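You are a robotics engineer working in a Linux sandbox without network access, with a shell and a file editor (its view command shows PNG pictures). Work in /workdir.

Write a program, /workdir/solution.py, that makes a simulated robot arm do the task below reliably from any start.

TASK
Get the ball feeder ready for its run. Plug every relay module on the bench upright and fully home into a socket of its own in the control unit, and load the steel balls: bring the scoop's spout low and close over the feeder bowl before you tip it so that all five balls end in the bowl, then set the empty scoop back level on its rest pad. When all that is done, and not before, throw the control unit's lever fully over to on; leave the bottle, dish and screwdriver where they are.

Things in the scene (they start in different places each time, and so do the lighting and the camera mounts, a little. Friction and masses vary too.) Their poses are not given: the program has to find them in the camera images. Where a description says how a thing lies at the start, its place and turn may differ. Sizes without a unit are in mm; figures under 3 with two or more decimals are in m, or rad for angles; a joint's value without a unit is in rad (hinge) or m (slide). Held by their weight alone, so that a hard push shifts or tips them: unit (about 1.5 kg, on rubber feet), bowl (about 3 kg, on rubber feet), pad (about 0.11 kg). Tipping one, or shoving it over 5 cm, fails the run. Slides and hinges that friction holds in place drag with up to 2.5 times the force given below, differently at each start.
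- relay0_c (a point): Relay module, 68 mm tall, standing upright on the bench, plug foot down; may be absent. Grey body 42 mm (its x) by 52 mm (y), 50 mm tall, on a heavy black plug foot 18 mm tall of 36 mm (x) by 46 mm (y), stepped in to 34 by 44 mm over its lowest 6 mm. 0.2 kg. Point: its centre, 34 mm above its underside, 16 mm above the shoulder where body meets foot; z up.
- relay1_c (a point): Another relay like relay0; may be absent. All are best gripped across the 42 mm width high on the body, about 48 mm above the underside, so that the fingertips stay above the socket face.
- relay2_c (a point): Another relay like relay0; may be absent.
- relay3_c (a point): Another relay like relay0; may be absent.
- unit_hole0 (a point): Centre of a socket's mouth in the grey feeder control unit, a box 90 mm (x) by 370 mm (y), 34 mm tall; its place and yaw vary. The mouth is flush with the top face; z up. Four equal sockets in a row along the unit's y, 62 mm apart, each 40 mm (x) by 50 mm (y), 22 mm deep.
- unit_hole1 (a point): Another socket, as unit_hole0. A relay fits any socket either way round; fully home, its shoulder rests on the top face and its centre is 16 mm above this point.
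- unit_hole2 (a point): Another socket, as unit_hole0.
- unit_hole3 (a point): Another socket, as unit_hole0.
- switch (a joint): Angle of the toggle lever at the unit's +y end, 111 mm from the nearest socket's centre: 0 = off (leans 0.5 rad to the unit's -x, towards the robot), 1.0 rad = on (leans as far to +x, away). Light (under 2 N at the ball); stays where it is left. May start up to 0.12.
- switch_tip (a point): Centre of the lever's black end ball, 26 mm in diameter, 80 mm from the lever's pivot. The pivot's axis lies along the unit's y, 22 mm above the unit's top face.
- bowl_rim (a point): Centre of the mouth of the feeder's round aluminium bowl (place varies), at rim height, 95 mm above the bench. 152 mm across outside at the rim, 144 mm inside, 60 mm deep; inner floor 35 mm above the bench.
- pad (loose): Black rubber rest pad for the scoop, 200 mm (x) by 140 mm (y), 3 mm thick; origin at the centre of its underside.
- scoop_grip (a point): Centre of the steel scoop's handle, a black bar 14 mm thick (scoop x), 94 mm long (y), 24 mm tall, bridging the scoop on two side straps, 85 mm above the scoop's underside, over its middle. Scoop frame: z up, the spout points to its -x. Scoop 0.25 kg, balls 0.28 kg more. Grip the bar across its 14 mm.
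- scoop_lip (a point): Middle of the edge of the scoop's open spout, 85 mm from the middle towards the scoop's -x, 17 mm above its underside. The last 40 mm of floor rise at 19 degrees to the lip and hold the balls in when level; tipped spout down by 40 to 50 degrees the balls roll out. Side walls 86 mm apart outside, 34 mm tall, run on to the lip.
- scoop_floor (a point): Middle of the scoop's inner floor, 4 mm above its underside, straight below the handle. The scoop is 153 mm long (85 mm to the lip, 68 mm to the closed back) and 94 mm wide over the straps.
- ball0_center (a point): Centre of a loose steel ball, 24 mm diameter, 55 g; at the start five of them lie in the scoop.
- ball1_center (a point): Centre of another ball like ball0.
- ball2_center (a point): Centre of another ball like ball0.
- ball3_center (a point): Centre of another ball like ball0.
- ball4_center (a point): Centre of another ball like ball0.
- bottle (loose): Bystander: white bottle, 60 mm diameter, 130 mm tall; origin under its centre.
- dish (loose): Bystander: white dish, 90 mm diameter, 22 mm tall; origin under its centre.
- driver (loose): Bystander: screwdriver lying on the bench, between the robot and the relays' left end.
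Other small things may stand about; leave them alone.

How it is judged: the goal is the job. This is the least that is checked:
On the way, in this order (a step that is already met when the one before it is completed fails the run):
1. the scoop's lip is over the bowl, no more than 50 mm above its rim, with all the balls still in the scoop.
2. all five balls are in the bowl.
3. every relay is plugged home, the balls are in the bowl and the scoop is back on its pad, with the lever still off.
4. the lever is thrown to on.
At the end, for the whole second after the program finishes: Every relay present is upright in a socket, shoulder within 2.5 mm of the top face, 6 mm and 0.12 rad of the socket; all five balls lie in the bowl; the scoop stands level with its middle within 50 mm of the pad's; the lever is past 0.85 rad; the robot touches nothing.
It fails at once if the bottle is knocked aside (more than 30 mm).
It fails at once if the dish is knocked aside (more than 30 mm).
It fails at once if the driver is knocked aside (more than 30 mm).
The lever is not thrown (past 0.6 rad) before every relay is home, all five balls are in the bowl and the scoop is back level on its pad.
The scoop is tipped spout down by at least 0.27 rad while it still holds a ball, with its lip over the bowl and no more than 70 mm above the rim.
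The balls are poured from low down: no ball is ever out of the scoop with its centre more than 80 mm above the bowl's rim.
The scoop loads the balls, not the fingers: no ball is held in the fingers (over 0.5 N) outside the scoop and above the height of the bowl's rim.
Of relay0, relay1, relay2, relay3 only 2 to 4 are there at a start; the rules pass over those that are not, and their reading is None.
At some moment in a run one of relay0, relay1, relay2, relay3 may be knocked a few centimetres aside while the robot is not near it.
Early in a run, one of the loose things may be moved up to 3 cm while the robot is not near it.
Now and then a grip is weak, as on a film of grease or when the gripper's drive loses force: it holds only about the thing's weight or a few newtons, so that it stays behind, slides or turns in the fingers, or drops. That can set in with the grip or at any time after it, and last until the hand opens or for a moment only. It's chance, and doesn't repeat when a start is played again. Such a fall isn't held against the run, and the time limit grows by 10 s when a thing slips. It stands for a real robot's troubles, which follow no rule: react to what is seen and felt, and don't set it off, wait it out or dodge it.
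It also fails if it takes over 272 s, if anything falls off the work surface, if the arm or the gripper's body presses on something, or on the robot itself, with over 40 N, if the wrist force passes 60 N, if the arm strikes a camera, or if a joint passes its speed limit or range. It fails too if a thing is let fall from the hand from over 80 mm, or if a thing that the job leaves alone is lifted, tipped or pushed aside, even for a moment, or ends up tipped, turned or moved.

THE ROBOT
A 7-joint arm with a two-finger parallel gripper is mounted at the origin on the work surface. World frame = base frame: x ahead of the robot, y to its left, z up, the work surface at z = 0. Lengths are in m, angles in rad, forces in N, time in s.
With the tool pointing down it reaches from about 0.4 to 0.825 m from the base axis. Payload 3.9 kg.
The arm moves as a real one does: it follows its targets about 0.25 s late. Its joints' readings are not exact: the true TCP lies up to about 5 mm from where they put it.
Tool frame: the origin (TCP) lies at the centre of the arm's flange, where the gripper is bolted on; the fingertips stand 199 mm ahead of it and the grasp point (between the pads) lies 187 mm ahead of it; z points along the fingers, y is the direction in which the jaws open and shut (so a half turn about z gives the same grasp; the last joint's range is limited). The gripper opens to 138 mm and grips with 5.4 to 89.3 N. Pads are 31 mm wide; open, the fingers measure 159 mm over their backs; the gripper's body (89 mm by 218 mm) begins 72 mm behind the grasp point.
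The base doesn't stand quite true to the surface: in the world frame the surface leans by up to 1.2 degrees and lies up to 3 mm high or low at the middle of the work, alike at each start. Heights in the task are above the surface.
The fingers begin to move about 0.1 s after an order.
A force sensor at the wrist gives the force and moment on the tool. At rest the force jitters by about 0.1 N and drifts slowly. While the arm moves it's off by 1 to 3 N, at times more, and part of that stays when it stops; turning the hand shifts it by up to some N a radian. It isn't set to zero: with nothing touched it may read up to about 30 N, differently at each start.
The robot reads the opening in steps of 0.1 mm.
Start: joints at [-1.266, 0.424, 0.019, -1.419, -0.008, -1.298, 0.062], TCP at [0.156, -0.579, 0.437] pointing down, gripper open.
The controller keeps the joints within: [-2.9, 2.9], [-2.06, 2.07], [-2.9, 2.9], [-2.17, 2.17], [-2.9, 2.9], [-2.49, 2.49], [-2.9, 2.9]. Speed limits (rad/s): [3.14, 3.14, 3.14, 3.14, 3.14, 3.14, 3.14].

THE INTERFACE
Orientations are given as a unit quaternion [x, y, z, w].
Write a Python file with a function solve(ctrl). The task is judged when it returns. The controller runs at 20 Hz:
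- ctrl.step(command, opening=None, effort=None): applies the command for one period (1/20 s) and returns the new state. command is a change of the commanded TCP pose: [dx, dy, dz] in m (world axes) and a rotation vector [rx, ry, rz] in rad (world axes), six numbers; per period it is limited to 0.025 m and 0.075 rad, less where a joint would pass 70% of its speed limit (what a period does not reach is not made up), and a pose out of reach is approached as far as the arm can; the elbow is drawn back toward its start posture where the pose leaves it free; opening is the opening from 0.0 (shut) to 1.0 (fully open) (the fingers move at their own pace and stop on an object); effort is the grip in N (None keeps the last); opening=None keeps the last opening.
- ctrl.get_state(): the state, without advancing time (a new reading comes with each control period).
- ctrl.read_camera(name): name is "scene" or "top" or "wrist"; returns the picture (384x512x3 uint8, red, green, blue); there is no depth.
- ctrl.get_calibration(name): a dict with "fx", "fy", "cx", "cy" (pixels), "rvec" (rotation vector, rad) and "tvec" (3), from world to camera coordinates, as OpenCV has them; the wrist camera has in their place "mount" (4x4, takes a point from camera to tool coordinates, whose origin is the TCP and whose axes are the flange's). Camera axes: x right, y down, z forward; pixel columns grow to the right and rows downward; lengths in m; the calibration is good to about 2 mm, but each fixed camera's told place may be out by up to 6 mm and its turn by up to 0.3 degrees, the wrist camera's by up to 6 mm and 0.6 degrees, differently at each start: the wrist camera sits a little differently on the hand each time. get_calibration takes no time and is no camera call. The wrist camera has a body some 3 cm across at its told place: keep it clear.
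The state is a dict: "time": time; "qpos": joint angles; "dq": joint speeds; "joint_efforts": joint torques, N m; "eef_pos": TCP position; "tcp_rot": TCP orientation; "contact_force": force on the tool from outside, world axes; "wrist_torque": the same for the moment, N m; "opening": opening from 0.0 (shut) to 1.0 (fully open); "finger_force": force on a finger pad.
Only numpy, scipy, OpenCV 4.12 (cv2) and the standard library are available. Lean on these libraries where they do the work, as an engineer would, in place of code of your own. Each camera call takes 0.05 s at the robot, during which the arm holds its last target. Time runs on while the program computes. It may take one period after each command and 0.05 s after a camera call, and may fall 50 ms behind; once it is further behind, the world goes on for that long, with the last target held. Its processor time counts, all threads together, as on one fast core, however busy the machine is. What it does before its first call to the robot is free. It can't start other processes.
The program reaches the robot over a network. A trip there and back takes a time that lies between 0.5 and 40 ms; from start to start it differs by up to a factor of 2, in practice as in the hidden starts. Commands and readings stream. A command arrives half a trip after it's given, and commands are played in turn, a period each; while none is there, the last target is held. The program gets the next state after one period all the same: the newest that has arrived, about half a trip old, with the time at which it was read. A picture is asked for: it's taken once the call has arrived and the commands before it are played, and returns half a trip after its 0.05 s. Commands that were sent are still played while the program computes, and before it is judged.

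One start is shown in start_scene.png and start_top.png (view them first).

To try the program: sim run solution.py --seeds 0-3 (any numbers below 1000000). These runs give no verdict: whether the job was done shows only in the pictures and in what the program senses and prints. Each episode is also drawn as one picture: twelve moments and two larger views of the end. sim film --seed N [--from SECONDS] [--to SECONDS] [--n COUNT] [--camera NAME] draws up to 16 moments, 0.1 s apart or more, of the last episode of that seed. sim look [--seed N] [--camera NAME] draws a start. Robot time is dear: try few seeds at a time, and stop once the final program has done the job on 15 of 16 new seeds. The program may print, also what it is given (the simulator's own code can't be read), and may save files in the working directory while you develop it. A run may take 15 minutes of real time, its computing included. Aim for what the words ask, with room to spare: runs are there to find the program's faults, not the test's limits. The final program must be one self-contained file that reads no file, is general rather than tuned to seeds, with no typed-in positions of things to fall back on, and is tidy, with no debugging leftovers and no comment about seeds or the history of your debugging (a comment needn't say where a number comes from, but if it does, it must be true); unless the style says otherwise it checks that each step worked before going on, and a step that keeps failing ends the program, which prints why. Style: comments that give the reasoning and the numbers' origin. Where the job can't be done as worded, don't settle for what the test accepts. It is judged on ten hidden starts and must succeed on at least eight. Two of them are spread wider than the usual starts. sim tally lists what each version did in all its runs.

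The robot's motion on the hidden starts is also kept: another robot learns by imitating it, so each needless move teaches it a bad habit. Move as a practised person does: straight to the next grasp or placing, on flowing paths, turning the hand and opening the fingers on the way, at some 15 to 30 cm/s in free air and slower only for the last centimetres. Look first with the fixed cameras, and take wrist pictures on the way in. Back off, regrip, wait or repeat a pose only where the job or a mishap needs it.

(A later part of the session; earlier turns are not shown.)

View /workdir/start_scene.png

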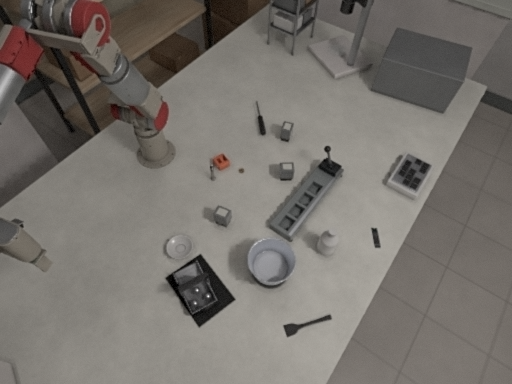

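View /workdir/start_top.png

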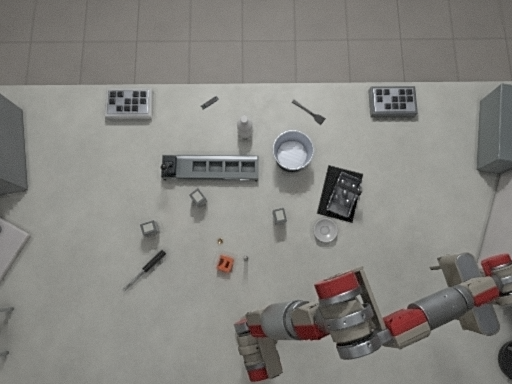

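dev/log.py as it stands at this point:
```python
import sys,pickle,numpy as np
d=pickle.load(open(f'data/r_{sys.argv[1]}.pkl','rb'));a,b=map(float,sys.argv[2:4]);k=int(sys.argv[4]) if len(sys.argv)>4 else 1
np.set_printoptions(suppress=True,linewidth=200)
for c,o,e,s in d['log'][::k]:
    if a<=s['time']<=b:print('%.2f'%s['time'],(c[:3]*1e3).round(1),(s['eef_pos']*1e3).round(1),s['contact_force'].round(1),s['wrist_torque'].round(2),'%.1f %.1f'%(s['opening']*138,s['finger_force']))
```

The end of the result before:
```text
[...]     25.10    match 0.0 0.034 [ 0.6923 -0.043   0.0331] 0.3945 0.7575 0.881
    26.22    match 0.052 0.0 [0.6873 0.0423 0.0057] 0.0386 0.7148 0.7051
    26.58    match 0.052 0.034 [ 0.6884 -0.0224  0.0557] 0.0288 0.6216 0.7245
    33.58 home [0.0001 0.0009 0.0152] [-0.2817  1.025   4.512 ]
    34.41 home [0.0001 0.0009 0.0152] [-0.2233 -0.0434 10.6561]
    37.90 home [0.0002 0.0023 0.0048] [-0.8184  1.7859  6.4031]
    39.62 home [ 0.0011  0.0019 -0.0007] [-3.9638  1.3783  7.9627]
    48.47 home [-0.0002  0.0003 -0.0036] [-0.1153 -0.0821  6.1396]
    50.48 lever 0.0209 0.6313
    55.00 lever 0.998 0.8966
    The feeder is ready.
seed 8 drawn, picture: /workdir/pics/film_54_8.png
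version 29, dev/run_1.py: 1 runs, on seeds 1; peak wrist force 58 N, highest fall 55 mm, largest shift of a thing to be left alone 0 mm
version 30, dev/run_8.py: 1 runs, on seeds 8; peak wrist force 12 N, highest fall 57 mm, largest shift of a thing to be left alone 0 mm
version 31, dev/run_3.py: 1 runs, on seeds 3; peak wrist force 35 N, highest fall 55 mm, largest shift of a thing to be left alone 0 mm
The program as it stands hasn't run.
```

```bash
cd /workdir; python3 dev/log.py 1 19.4 21.5 1; sim film --seed 3 --from 20.5 --to 70 --n 16 --camera wrist
```

View /workdir/pics/part_3_3.png

```text
19.42 [0. 0. 0.] [417.5  94.8 243.6] [  2.8 -10.8  -6.1] [-0.08  0.04 -0.2 ] 55.0 0.0
19.47 [0. 0. 0.] [417.5  94.8 243.3] [  1.6 -10.1  -1.3] [-0.57 -0.23 -0.22] 42.9 2.4
19.52 [0. 0. 0.] [417.5  94.7 243.3] [  2.5 -10.9  -3.7] [ 0.02  0.14 -0.19] 41.9 44.9
19.57 [0.  0.  0.1] [417.5  94.7 243.3] [  2.6 -10.9  -2. ] [ 0.01  0.13 -0.18] 41.9 44.9
19.62 [0. 0. 1.] [417.5  94.7 243.3] [  2.5 -10.8  -0.8] [ 0.04  0.14 -0.18] 41.9 44.9
19.67 [0.  0.  2.5] [417.4  94.7 243.3] [  2.6 -10.8   0.1] [ 0.05  0.12 -0.18] 41.9 44.9
19.72 [0.  0.  4.5] [417.4  94.7 243.3] [  2.9 -10.7  -0.8] [ 0.05  0.02 -0.17] 41.9 44.9
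19.77 [0.  0.  6.7] [417.3  94.7 243.3] [  3.5 -10.7  -2. ] [ 0.05 -0.08 -0.19] 41.9 44.9
19.82 [0.  0.  8.9] [417.2  94.7 243.3] [  5.  -10.8  -4.1] [ 0.05 -0.28 -0.19] 41.9 44.9
19.87 [ 0.   0.  10.6] [416.   94.4 243.4] [  4.9 -10.7  -8.6] [-0.02 -0.22 -0.18] 41.9 44.9
19.92 [ 0.   0.  11.8] [413.6  93.7 244.9] [  1.7 -11.1 -10.4] [-0.07  0.06 -0.17] 41.9 44.9
19.97 [ 0.  -0.  12.1] [412.3  93.2 249.8] [  0.4 -10.9  -8.2] [-0.09  0.19 -0.17] 43.5 0.0
20.02 [ -0.   0. -20.] [413.6  93.4 257.2] [  1.4 -10.6  -7.1] [-0.04  0.06 -0.2 ] 45.1 0.0
20.07 [ -0.   0. -20.] [415.2  93.9 265.5] [  2.5 -10.8  -6.5] [ 0.01 -0.11 -0.2 ] 45.8 0.1
20.12 [ -0.    0.  -18.2] [416.   94.4 272.8] [  2.5 -10.7  -2.5] [-0.12 -0.03 -0.19] 46.0 0.0
20.17 [0. 0. 0.] [416.4  94.9 274.5] [ 3.6 -9.8 -3.2] [-0.01 -0.1  -0.18] 46.1 0.0
20.22 [0. 0. 0.] [416.6  94.6 272.2] [  1.5 -10.7  -5.2] [-0.11  0.05 -0.19] 46.1 0.0
20.27 [0. 0. 0.] [418.3  95.1 267.7] [ 7.9 -8.3 25.6] [ 1.42  1.11 -0.17] 46.1 23.1
20.32 [ 1.1  0.6 20. ] [419.2  96.4 267.1] [-10.8  -7.7  53.7] [ 1.76  4.11 -0.07] 44.2 30.0
20.37 [0.5 0.3 9.6] [418.9  97.2 267.1] [-9.  -9.6 50.6] [ 0.75  3.06 -0.12] 40.1 50.7
20.42 [0. 0. 0.] [420.   95.9 267.4] [-5.7 -9.3 45.5] [ 1.41  2.58 -0.14] 39.7 52.1
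20.47 [0. 0. 0.] [421.2  96.4 267.4] [ -4.7 -10.7  44.6] [ 0.73  2.52 -0.09] 39.7 50.2
20.52 [0. 0. 0.] [422.5  96.6 267.4] [ -5.6 -10.6  43.8] [ 0.89  2.5  -0.12] 39.7 49.7
20.57 [0. 0. 0.] [421.6  96.6 267.8] [  1.7 -11.5  24.7] [ 0.51  0.12 -0.2 ] 39.3 41.3
20.62 [0. 0. 0.] [421.1  96.4 268.9] [  5.  -13.9  17.1] [ 0.44  0.1  -0.41] 30.5 22.7
20.67 [0.  0.  0.1] [421.6  97.  271.4] [ 1.7 -7.1 18.5] [ 1.27  0.52 -0.27] 14.1 43.1
20.72 [0. 0. 1.] [421.   97.3 271.7] [ 2.2 -7.3 15.4] [ 1.26  0.19 -0.26] 13.2 41.5
20.77 [0.  0.  2.6] [421.2  97.1 272. ] [  6.  -10.9   7.7] [ 0.05 -0.5  -0.19] 14.8 6.3
20.82 [0.  0.  4.6] [421.5  96.  272.3] [  6.1 -10.6   5.7] [ 0.3  -0.65 -0.19] 23.9 5.3
20.87 [0.  0.  6.9] [420.9  95.2 272.3] [  4.8 -10.4   0.4] [ 0.31 -0.38 -0.22] 36.0 3.1
20.92 [0.  0.  8.9] [419.   94.6 272. ] [  1.5 -11.7  -7.2] [-0.07  0.08 -0.19] 49.1 0.0
20.97 [ 0.   0.  10.6] [417.2  94.1 273.2] [  1.7 -11.1  -7.4] [-0.05  0.08 -0.17] 59.8 0.0
21.02 [ 0.   0.  11.5] [416.4  93.7 276.7] [  1.7 -11.   -7.6] [-0.09  0.1  -0.19] 63.8 0.0
21.07 [-0.1 -0.1 11.6] [417.3  93.8 282.3] [  1.9 -11.4  -6.6] [-0.07  0.06 -0.18] 65.2 0.0
21.12 [-0.8 -0.8 10.8] [418.5  94.1 289.5] [  2.1 -10.2  -6.6] [-0.09  0.06 -0.17] 65.8 0.0
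21.17 [-2.1 -2.2  9.3] [419.3  94.4 297.9] [  3.3 -10.7  -7.4] [-0.04 -0.05 -0.2 ] 65.9 0.0
21.22 [-3.5 -3.7  7.2] [419.1  94.4 307. ] [  1.1 -10.7  -6.9] [-0.05  0.04 -0.19] 66.0 0.0
21.27 [-4.6 -4.8  5. ] [418.8  94.2 316.5] [ 2.7 -9.5 -6.9] [-0.05  0.02 -0.16] 66.0 0.0
21.32 [-4.9 -5.1  2.9] [418.   93.6 326.2] [  2.3 -11.   -6.1] [-0.05 -0.02 -0.18] 66.0 0.0
21.37 [-4.3 -4.5  1.2] [416.3  92.5 335.1] [  3.  -11.1  -5.2] [-0.04 -0.01 -0.18] 66.0 0.0
21.42 [-3.  -3.2  0.2] [413.6  90.9 343. ] [  3.  -10.   -4.7] [-0.05 -0.   -0.19] 68.0 0.0
21.47 [-1.6 -1.6  0. ] [410.2  88.6 349.5] [ 2.3 -9.7 -5.1] [ 0.06  0.04 -0.19] 77.1 0.0
picture: /workdir/pics/part_3_3.png
```

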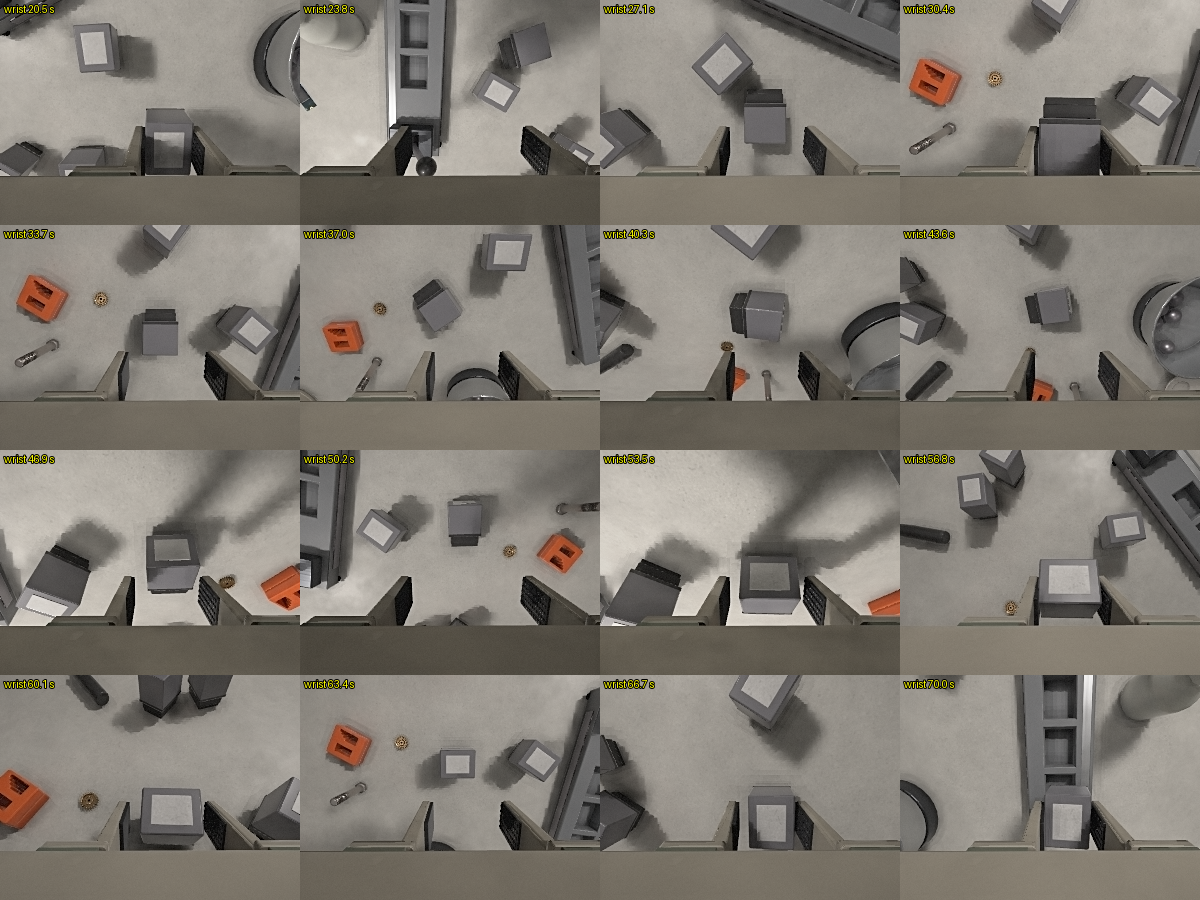

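```bash
cd /workdir; sim film --seed 3 --from 36.5 --to 48.5 --n 16 --camera scene; sim film --seed 8 --from 23 --to 40 --n 16 --camera wrist; python3 dev/log.py 3 37.9 40 2; cat dev/lib.py dev/show.py
```

View /workdir/pics/part_4_3.png

View /workdir/pics/part_5_8.png

```text
picture: /workdir/pics/part_4_3.png
picture: /workdir/pics/part_5_8.png
38.02 [-0.3 -0.1 -0.4] [571.8 139.9 278.4] [ 7.  -2.4  0.7] [ 0.02 -0.78  0.1 ] 64.0 0.0
38.12 [-1.5 -0.4 -1.8] [572.  142.3 276.8] [ 6.6  0.3 -0.4] [ 0.21 -0.76  0.  ] 64.0 0.0
38.22 [-2.7 -0.7 -3.5] [571.9 144.3 276.1] [ 6.7 -0.6  0.6] [ 0.19 -0.76  0.01] 64.0 0.0
38.32 [-2.8 -0.8 -4.3] [571.  145.8 273.9] [7.1 0.3 1.9] [ 0.19 -0.75  0.01] 64.0 0.0
38.42 [-1.9 -0.5 -3.9] [566.5 145.8 266.9] [6.  0.7 0.3] [ 0.19 -0.74 -0.01] 64.0 0.0
38.52 [-0.6 -0.2 -2.4] [561.9 142.7 259. ] [ 6.3 -0.2  1.5] [ 0.17 -0.77  0.02] 64.0 0.0
38.62 [-0.  -0.  -0.8] [558.  139.5 252. ] [ 6.2 -0.6  1.1] [ 0.18 -0.76  0.02] 64.0 0.0
38.72 [ 0.  0. -0.] [555.4 137.8 246.9] [6.7 0.1 0.3] [ 0.18 -0.77  0.02] 64.0 0.0
38.82 [-0.  -0.  -0.1] [554.  137.2 243.7] [5.7 0.2 0.3] [ 0.2  -0.74  0.02] 64.0 0.0
38.92 [-0.6 -0.2 -1. ] [553.3 137.  241.7] [ 5.5 -0.2  0.2] [ 0.2  -0.74  0.01] 64.0 0.0
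39.02 [-1.5 -0.4 -2.6] [552.8 136.9 240.3] [6.5 0.  0.8] [ 0.19 -0.76  0.01] 64.0 0.0
39.12 [-2.4 -0.7 -4.2] [551.8 136.7 238.4] [6.6 0.3 0.9] [ 0.2  -0.77  0.01] 64.0 0.0
39.22 [-2.8 -0.8 -4.9] [549.7 136.2 235.1] [7.  0.2 1.1] [ 0.19 -0.76  0.  ] 64.0 0.0
39.32 [-2.5 -0.7 -4.4] [546.  135.3 229.7] [6.3 0.2 0.3] [ 0.2  -0.75  0.01] 64.0 0.0
39.42 [-1.7 -0.5 -2.9] [541.5 134.1 223.1] [ 6.1 -0.1  0.7] [ 0.19 -0.75  0.01] 64.0 0.0
39.52 [-0.7 -0.2 -1.2] [537.  133.  217.2] [ 7.2  0.9 10. ] [ 0.42 -0.13 -0.2 ] 64.0 4.8
39.62 [ 7.2  2.2 18.7] [534.3 132.6 215.8] [12.5  2.3 32.5] [ 0.89  1.38 -0.27] 64.0 16.1
39.72 [0.  0.  2.3] [534.  132.8 215.4] [10.3  1.9 36.9] [ 0.86  2.3  -0.2 ] 64.0 17.9
39.82 [0.  0.  6.5] [532.9 132.3 216. ] [11.3  1.6 21.2] [ 0.65  0.43 -0.18] 64.0 10.4
39.92 [ 0.   0.  10.6] [532.3 132.1 217.7] [ 6.2 -0.4 -1.3] [ 0.21 -0.85  0.02] 64.0 0.0
import sys,pickle,time;sys.path.insert(0,'.')
from solution import *
np.set_printoptions(suppress=True,linewidth=200,precision=2);cv2.setNumThreads(1)
def load(s): return pickle.load(open(f'data/r_{s}.pkl','rb'))
def wview(d,i):
    c=d['cal']['wrist'];f=[x for x in d['fits'] if x['hand'] is not None][0];K=np.array([[c['fx'],0,c['cx']],[0,c['fy'],c['cy']],[0,0,1]])
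    cam=np.linalg.inv(np.vstack([np.linalg.inv(K)@f['P'],[0,0,0,1]]));mount=np.linalg.inv(f['hand'])@cam
    _,im,a,b=d['pics'][i]
    def H(s):
        T=np.eye(4);T[:3,:3]=Rotation.from_quat(s['tcp_rot']).as_matrix();T[:3,3]=s['eef_pos'];return T
    qa=hand_coordinates(H(a),0);qb=hand_coordinates(H(b),qa[3]);hand=hand_pose(qb+(qa-qb)*.045/(b['time']-a['time']))
    v=View(im,c,hand@mount);v.hand=hand;half=b['opening']*69
    v.hide(hand,((-60,-130,50),(27.5,130,96)))
    for s in(-1,1):v.hide(hand,((-16,s*(half-1),95),(16,s*(half+13),200)));v.hide(hand,((-22,s*half,95),(22,s*(half+55),117)))
    return v
import sys,pickle,numpy as np,cv2
def show(seed,idx=None,f=1.25,cols=3,draw=True,out='pics/w.png',gam=.75):
    d=pickle.load(open(f'data/r_{seed}.pkl','rb'));ims=[]
    for i,(n,im,a,b) in enumerate(d['pics']):
        if (idx is None and (n!='wrist' or i<3)) or (idx is not None and i not in idx):continue
        im=cv2.resize((255*(im[...,::-1]/255)**gam).astype('u1'),None,fx=f,fy=f,interpolation=cv2.INTER_CUBIC)
        for F in d['fits']:
            if F['pic']==i and draw:
                p=F['outline'][0]@F['T'][:3,:3].T+F['T'][:3,3];q=p@F['P'][:,:3].T+F['P'][:,3]
                for u,v in q[:,:2]/q[:,2:]:cv2.circle(im,(int((u+.5)*f),int((v+.5)*f)),0,(0,0,255) if F['name']!='RELAY' else (0,200,0),-1)
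        cv2.putText(im,'%s #%d t=%.1f'%(seed,i,b['time']),(5,20),0,.6,(255,0,0),2);ims.append(im)
    while len(ims)%cols:ims.append(ims[0]*0)
    cv2.imwrite(out,np.vstack([np.hstack(ims[i:i+cols]) for i in range(0,len(ims),cols)]))
if __name__=='__main__':
    idx=eval(sys.argv[2]) if len(sys.argv)>2 else None
    show(sys.argv[1],idx,*[eval(a) for a in sys.argv[3:]])
```

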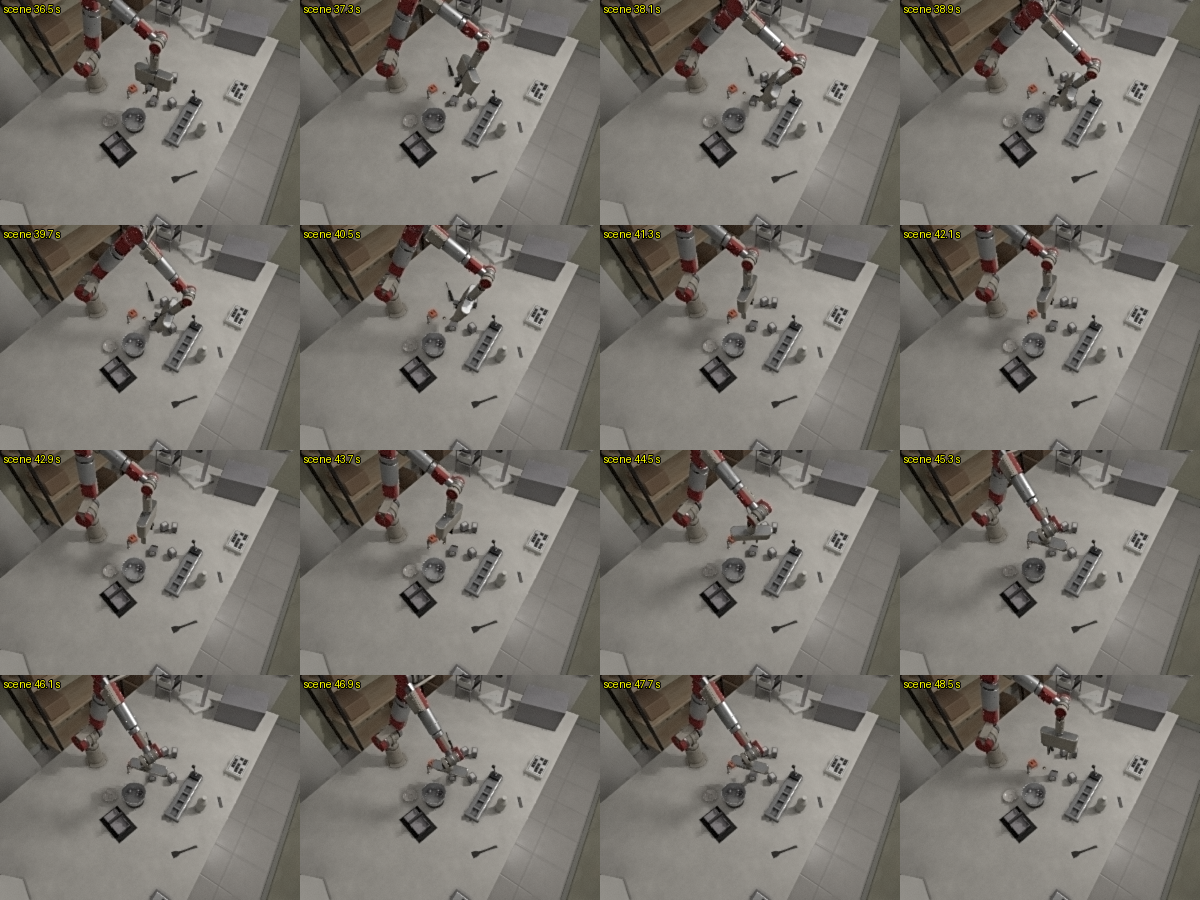

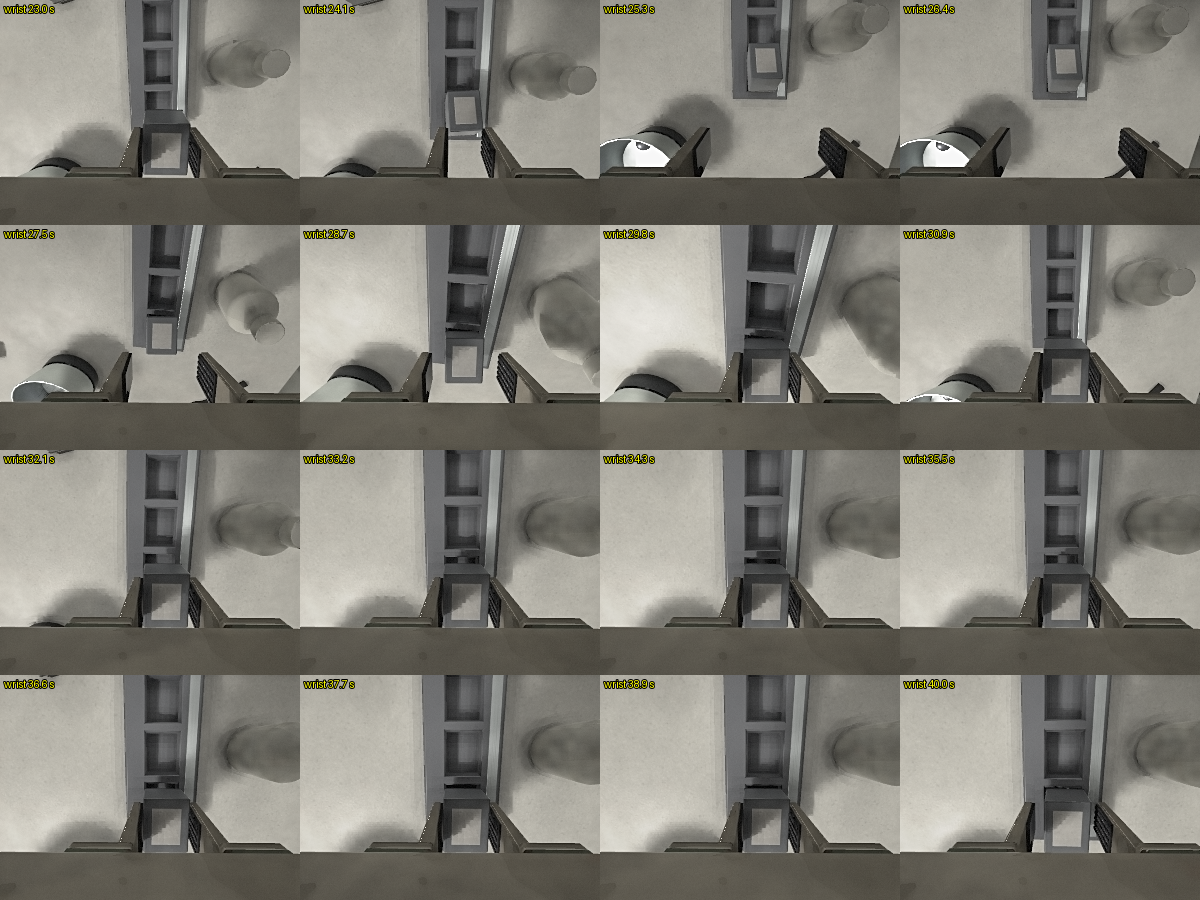

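```bash
cd /workdir; cp data/r_3.pkl data/r_d3.pkl; cp data/r_8.pkl data/r_d8.pkl; cp data/r_1.pkl data/r_d1.pkl
cat > dev/t_solid.py <<'E'
sys_=__import__('sys');sys_.path.insert(0,'dev')
from lib import *
def solid(boxes, marks, eye):
    edges = list(marks)
    for box in boxes:
        corners = np.array(list(product(*zip(*box))), float)
        for a, b in product(corners, corners):
            if (b > a).sum() == 1 and (b >= a).all():
                inset = 2.0 * (b > a)
                edges.append(line(a + inset, b - inset, np.roll(b > a, 1), EITHER))
    edges = [np.concatenate(c) for c in zip(*edges)]
    points = edges[0]; visible = np.ones(len(points), bool)
    for box in boxes:
        crossing = ((np.array(box) + [[0.5], [-0.5]])[:, None] * MM - points) / (eye - points)
        visible &= crossing.max(0).min(1) < np.maximum(crossing.min(0).max(1), 0)
    return Outline([c[visible] for c in edges])
def boxes(w):
    if not w: return [((-20.6,-25.6,18),(20.6,25.6,68)),((-17.5,-22.5,0),(17.5,22.5,18))]
    h=94-w*1000;w=w*500-.4
    return [((-w,-16,0),(w,34,h)),((3-w,-34,3.5),(w-3,-16,h-3.5))]
out=[]
for s,t,at,zb in [('d3',23,(.51,.085),.004),('d3',34,(.43,.11),.004),('d3',40.9,(.43,.11),.004),('d3',48.8,(.43,.11),.004),('d3',61.1,(.44,.13),.004),('d8',24.7,(.69,-.04),.001),('d1',21.6,(.41,.095),.004)]:
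    d=load(s);i=min(range(len(d['pics'])),key=lambda i:abs(d['pics'][i][3]['time']-t));v=wview(d,i);print(s,d['pics'][i][3]['time'])
    res=[]
    for w,z,tilt in [(0,0,0),(0,.025,.2),(0,.034,0),(.042,0,.03),(.052,0,.03),(.042,.034,.03),(.052,.034,.03)]:
        o=LYING[w] if w else RELAY
        for g,sc in Search(v,o,pose((*at,zb+z)),.05,fan(180 if w else 90,10)[1:],.002).peaks(2,.015):
            T=g
            for k in range(2):
                S=solid(boxes(w),[] if w else LABEL_EDGES,within(T,v.eye))
                T,su=fit(v,S,T,[3,3,6 if tilt>.1 else 2,tilt,tilt,.1],(6,4,2) if k==0 else (3,2),(0,0,.04 if w else .068))
            res.append((su+sc,w,z,T,S,su,sc))
    res.sort(key=lambda r:-r[0])
    for r in res[:5]:print('   ',r[1],r[2],(r[3][:3,3]*1000).round(1),'yaw %.2f tilt %.2f sup %.2f sc %.2f'%(yaw_of(r[3]),tilt_of(r[3]),r[5],r[6]))
    r=res[0];c=v.project(r[3][None,:3,3])[0].astype(int);im=cv2.resize(d['pics'][i][1][...,::-1],None,fx=3,fy=3,interpolation=cv2.INTER_CUBIC)
    for u,w in v.project(apply(r[3],r[4].points)):cv2.circle(im,(int(u*3+1),int(w*3+1)),1,(0,0,255),-1)
    im=cv2.copyMakeBorder(im,200,200,200,200,0);out.append(im[c[1]*3:c[1]*3+400,c[0]*3:c[0]*3+400])
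out.append(out[0]*0);cv2.imwrite('pics/w.png',np.vstack([np.hstack(out[:4]),np.hstack(out[4:8])]))
E
python3 dev/t_solid.py
```

View /workdir/pics/w.png

```text
d3 22.1917
    0.052 0.034 [527.7  86.   32.2] yaw 1.96 tilt 0.07 sup 0.60 sc 0.62
    0.052 0 [511.9  84.4   4. ] yaw 1.98 tilt 0.09 sup 0.56 sc 0.58
    0.042 0.034 [555.  136.1  38.1] yaw -0.47 tilt 0.14 sup 0.60 sc 0.45
    0.052 0 [521.6  88.2   4.2] yaw 1.89 tilt 0.11 sup 0.57 sc 0.47
    0.042 0.034 [531.   91.3  42.2] yaw 1.96 tilt 0.05 sup 0.50 sc 0.54
d3 34.1333
    0.052 0 [436.  110.    6.2] yaw -2.89 tilt 0.10 sup 0.84 sc 0.80
    0.042 0.034 [431.  109.5  41.9] yaw -2.90 tilt 0.03 sup 0.82 sc 0.76
    0.042 0 [427.3 103.3   6.5] yaw -1.33 tilt 0.02 sup 0.82 sc 0.76
    0.052 0 [428.7  98.5  11.6] yaw -1.33 tilt 0.02 sup 0.78 sc 0.69
    0.052 0.034 [429.3 109.   44.7] yaw -2.89 tilt 0.03 sup 0.67 sc 0.69
d3 40.9917
    0.042 0.034 [434.2 111.5  39.6] yaw -2.86 tilt 0.05 sup 0.82 sc 0.81
    0.052 0 [425.2 109.3  -2.9] yaw -2.86 tilt 0.08 sup 0.77 sc 0.72
    0.052 0.034 [436.5 112.1  39.9] yaw -2.86 tilt 0.06 sup 0.72 sc 0.75
    0.052 0 [425.5  98.1   2.1] yaw -1.30 tilt 0.08 sup 0.64 sc 0.74
    0.042 0 [424.6 101.7   4.8] yaw -1.31 tilt 0.03 sup 0.67 sc 0.68
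d3 48.4167
    0.052 0 [431.6 107.9   4.5] yaw -2.85 tilt 0.12 sup 0.81 sc 0.77
    0.042 0 [425.  100.5   3.6] yaw -1.30 tilt 0.02 sup 0.72 sc 0.77
    0.042 0.034 [439.4 100.7  44.1] yaw -2.84 tilt 0.01 sup 0.69 sc 0.78
    0.052 0.034 [434.6  99.   40.9] yaw -2.85 tilt 0.09 sup 0.74 sc 0.71
    0.052 0 [425.3  97.5  13. ] yaw -1.30 tilt 0.04 sup 0.76 sc 0.68
d3 61.1917
    0 0 [432.7 124.2   4.7] yaw -1.38 tilt 0.00 sup 0.85 sc 0.93
    0 0.025 [441.1 130.4   4.7] yaw -1.37 tilt 0.16 sup 0.98 sc 0.79
    0.042 0 [421.5 122.1  13.3] yaw -1.35 tilt 0.04 sup 0.74 sc 0.66
    0 0.034 [428.9 124.8  31.5] yaw -1.38 tilt 0.00 sup 0.41 sc 0.70
    0.052 0.034 [423.3 118.   35.5] yaw -1.34 tilt 0.05 sup 0.56 sc 0.53
d8 24.7167
    0 0.025 [699.5 -45.1  29.1] yaw 0.17 tilt 0.42 sup 0.72 sc 0.82
    0 0 [695.4 -18.5  10.7] yaw 0.18 tilt 0.00 sup 0.69 sc 0.83
    0 0.034 [693.8 -15.8  31.1] yaw 0.23 tilt 0.00 sup 0.67 sc 0.79
    0.052 0.034 [693.2  -9.6  31. ] yaw -2.98 tilt 0.04 sup 0.61 sc 0.65
    0.042 0.034 [705.1 -22.3  40.6] yaw 1.66 tilt 0.03 sup 0.63 sc 0.59
d1 21.6917
    0 0 [404.8  91.1   2.1] yaw -0.93 tilt 0.00 sup 0.86 sc 0.87
    0 0.025 [415.   91.2   7.2] yaw -0.93 tilt 0.14 sup 0.89 sc 0.74
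    0.042 0 [409.   95.7  15.1] yaw 2.22 tilt 0.04 sup 0.64 sc 0.74
    0.042 0.034 [415.7  97.9  25. ] yaw 2.21 tilt 0.06 sup 0.67 sc 0.56
    0.052 0.034 [419.3  94.3  35.1] yaw 2.21 tilt 0.09 sup 0.61 sc 0.53
```

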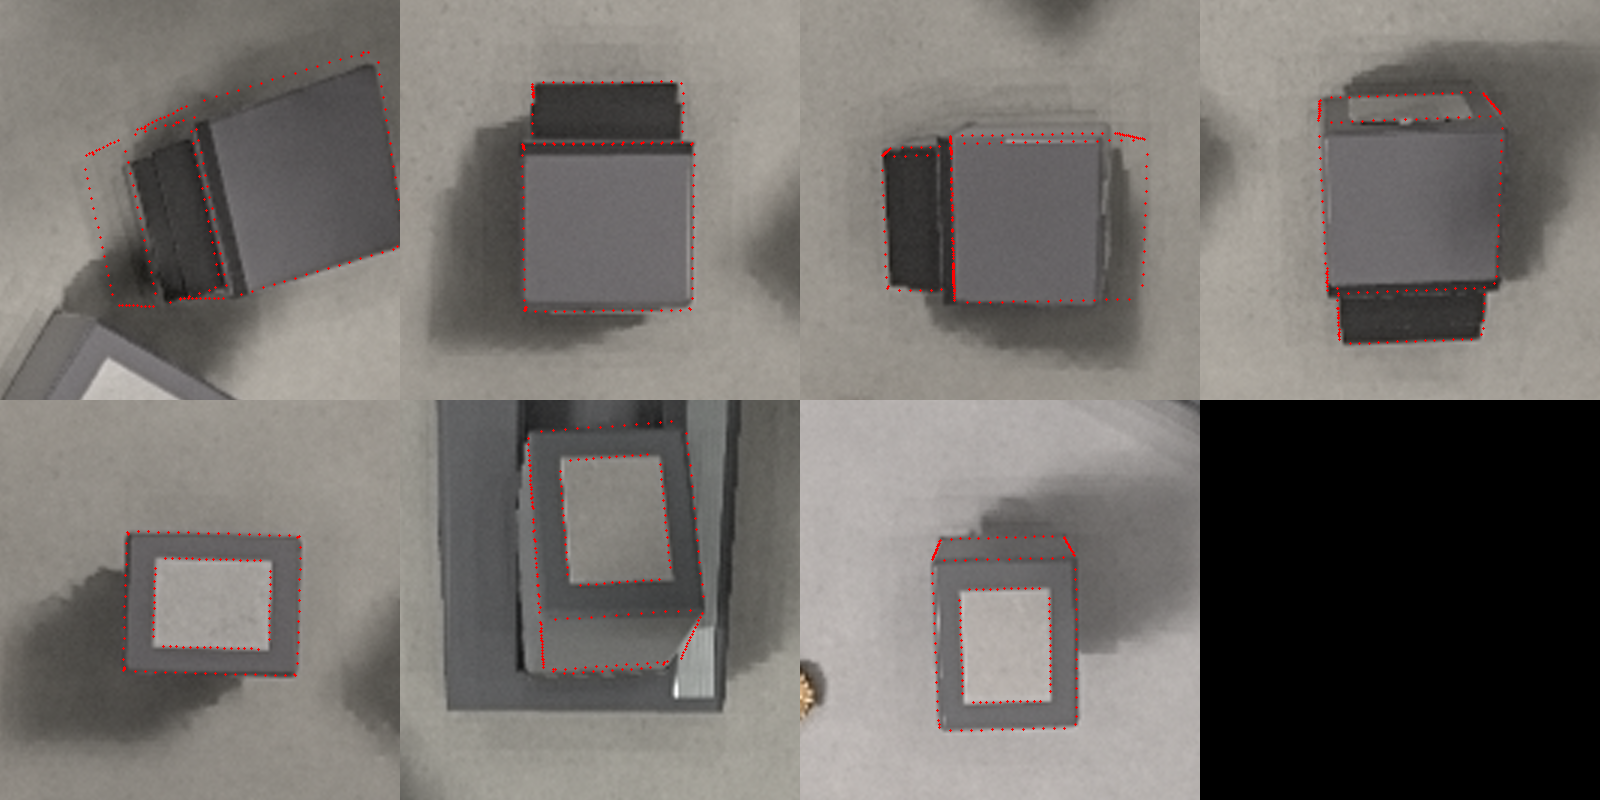

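```bash
cd /workdir; python3 - <<'E'
s=open('dev/t_solid.py').read()
s=s.replace("out=[]\n",'''def marks(w):
    h=94-w*1000;w=w*500
    return [line((2-w,-12.5,h),(w-2,-12.5,h),(0,1,0),STEP,1.5),line((6-w,-34,h-4),(w-6,-34,h-4),(0,-1,0),STEP,2),*[line((s*(w-3),-28,h-3),(s*(w-3),-19,h-3),(s,0,0),STEP,1.5) for s in(-1,1)]]
def ly(w):
    h=94-w*1000;W=w*500
    m=marks(w)+[line((s*W,-10,h),(s*W,32,h),(s,0,0),EITHER) for s in(-1,1)]+[line((3-W,34,h),(W-3,34,h),(0,1,0),EITHER)]
    O=Outline(*m);O.points=apply(PITCH,O.points);O.points[:,2]=np.round(O.points[:,2]/.006)*.006;return O
PITCH=turn((.22,0,0),np.array([0,-.016,0]))
LYING={w:ly(w) for w in(.042,.052)}
out=[]
''').replace("T=g\n","T=g@PITCH if w else g\n").replace("[] if w else LABEL","marks(w) if w else LABEL").replace("else 2,tilt,tilt,.1]","else 2,.05 if w else tilt,tilt*(not w),.1]").replace("(0,0,.04 if w else .068)","(0,-.016,0) if w else (0,0,.068)")
s=s.replace("('d3',34,","('d3',26.4,(.51,.085),.004),('d3',34,").replace(",('d1',21.6,(.41,.095),.004)",",('d3',37.9,(.43,.11),.004),('d3',45,(.43,.11),.004),('d3',51.7,(.43,.11),.004)").replace("out.append(out[0]*0);","").replace("out[:4]","out[:5]").replace("out[4:8]","out[5:10]").replace("res[:5]","res[:4]")
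open('dev/t_solid.py','w').write(s)
E
python3 dev/t_solid.py
```

View /workdir/pics/w.png

```text
d3 22.1917
    0.052 0 [502.3  79.2   4.7] yaw 2.00 tilt 0.29 sup 0.73 sc 0.63
    0.052 0.034 [513.4  77.4  36.3] yaw 2.02 tilt 0.30 sup 0.64 sc 0.55
    0.042 0 [508.2  71.1   9.5] yaw 1.91 tilt 0.28 sup 0.58 sc 0.57
    0.042 0.034 [526.5  87.8  37.6] yaw 1.98 tilt 0.12 sup 0.47 sc 0.57
d3 26.5167
    0.042 0.034 [510.   85.   45.6] yaw 1.99 tilt 0.18 sup 0.75 sc 0.66
    0.052 0.034 [516.4  81.3  43.7] yaw -1.16 tilt 0.30 sup 0.60 sc 0.65
    0.042 0 [509.8  78.6  10.8] yaw -1.16 tilt 0.24 sup 0.48 sc 0.67
    0.052 0 [504.1  78.5   7.5] yaw -1.16 tilt 0.23 sup 0.44 sc 0.69
d3 34.1333
    0.052 0 [435.8 107.5   7.2] yaw -2.89 tilt 0.17 sup 0.77 sc 0.81
    0.042 0 [433.4 105.   16.2] yaw -1.33 tilt 0.17 sup 0.65 sc 0.77
    0.042 0.034 [433.9  99.7  42.6] yaw -2.88 tilt 0.25 sup 0.59 sc 0.80
    0.052 0.034 [432.3 100.2  43.3] yaw -2.90 tilt 0.34 sup 0.56 sc 0.70
d3 40.9917
    0.052 0 [429.1 106.8   6.2] yaw -2.89 tilt 0.16 sup 0.74 sc 0.72
    0.042 0.034 [440.5 103.   43.4] yaw -2.84 tilt 0.25 sup 0.53 sc 0.80
    0.052 0.034 [437.4 105.6  37.2] yaw -2.74 tilt 0.20 sup 0.51 sc 0.77
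    0.042 0 [437.4 106.1  14.1] yaw -1.34 tilt 0.25 sup 0.50 sc 0.71
d3 48.4167
    0.052 0 [432.3 107.7   5.1] yaw -2.85 tilt 0.14 sup 0.87 sc 0.79
    0.042 0.034 [441.8  91.8  46.2] yaw -2.85 tilt 0.28 sup 0.69 sc 0.83
    0.052 0.034 [435.9  94.4  45.7] yaw -2.85 tilt 0.25 sup 0.54 sc 0.68
    0.042 0 [431.9 102.1  10.1] yaw -1.39 tilt 0.17 sup 0.41 sc 0.70
d3 61.1917
    0 0 [432.7 124.2   4.7] yaw -1.38 tilt 0.00 sup 0.85 sc 0.93
    0 0.025 [441.1 130.4   4.7] yaw -1.37 tilt 0.16 sup 0.98 sc 0.79
    0.042 0 [433.6 125.2   3.8] yaw -1.38 tilt 0.14 sup 0.47 sc 0.73
    0.042 0.034 [429.  122.4  37.6] yaw -1.39 tilt 0.15 sup 0.54 sc 0.60
d8 24.7167
    0 0.025 [699.5 -45.1  29.1] yaw 0.17 tilt 0.42 sup 0.72 sc 0.82
    0 0 [695.4 -18.5  10.7] yaw 0.18 tilt 0.00 sup 0.69 sc 0.83
    0 0.034 [693.8 -15.8  31.1] yaw 0.23 tilt 0.00 sup 0.67 sc 0.79
    0.052 0 [704.3 -24.6  -7.2] yaw 1.67 tilt 0.02 sup 0.51 sc 0.66
d3 37.9167
    0.052 0 [433.1 108.4   3.5] yaw -2.91 tilt 0.17 sup 0.86 sc 0.64
    0.042 0 [448.4 105.8   9.6] yaw -2.91 tilt 0.26 sup 0.57 sc 0.72
    0.052 0 [463.8 117.2   4.5] yaw -3.01 tilt 0.09 sup 0.50 sc 0.61
    0.042 0 [474.3 112.9   2.5] yaw -2.97 tilt 0.22 sup 0.39 sc 0.60
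d3 45.0
    0.052 0 [432.7 107.8   4.4] yaw -2.85 tilt 0.21 sup 0.88 sc 0.87
    0.042 0.034 [450.5  60.4  42. ] yaw -2.85 tilt 0.27 sup 0.75 sc 0.67
    0.042 0 [441.2  96.6   5.3] yaw -2.85 tilt 0.24 sup 0.71 sc 0.63
    0.052 0.034 [450.5  72.5  42.7] yaw -2.82 tilt 0.25 sup 0.62 sc 0.61
d3 51.775
    0.052 0 [432.9 107.2   5.4] yaw -2.85 tilt 0.21 sup 0.86 sc 0.85
    0.052 0 [442.8  60.4   7.6] yaw -2.82 tilt 0.22 sup 0.48 sc 0.64
    0.042 0 [439.4  87.8   8.7] yaw -2.76 tilt 0.24 sup 0.54 sc 0.55
    0.052 0.034 [454.   58.1  43.1] yaw -2.83 tilt 0.23 sup 0.59 sc 0.45
```

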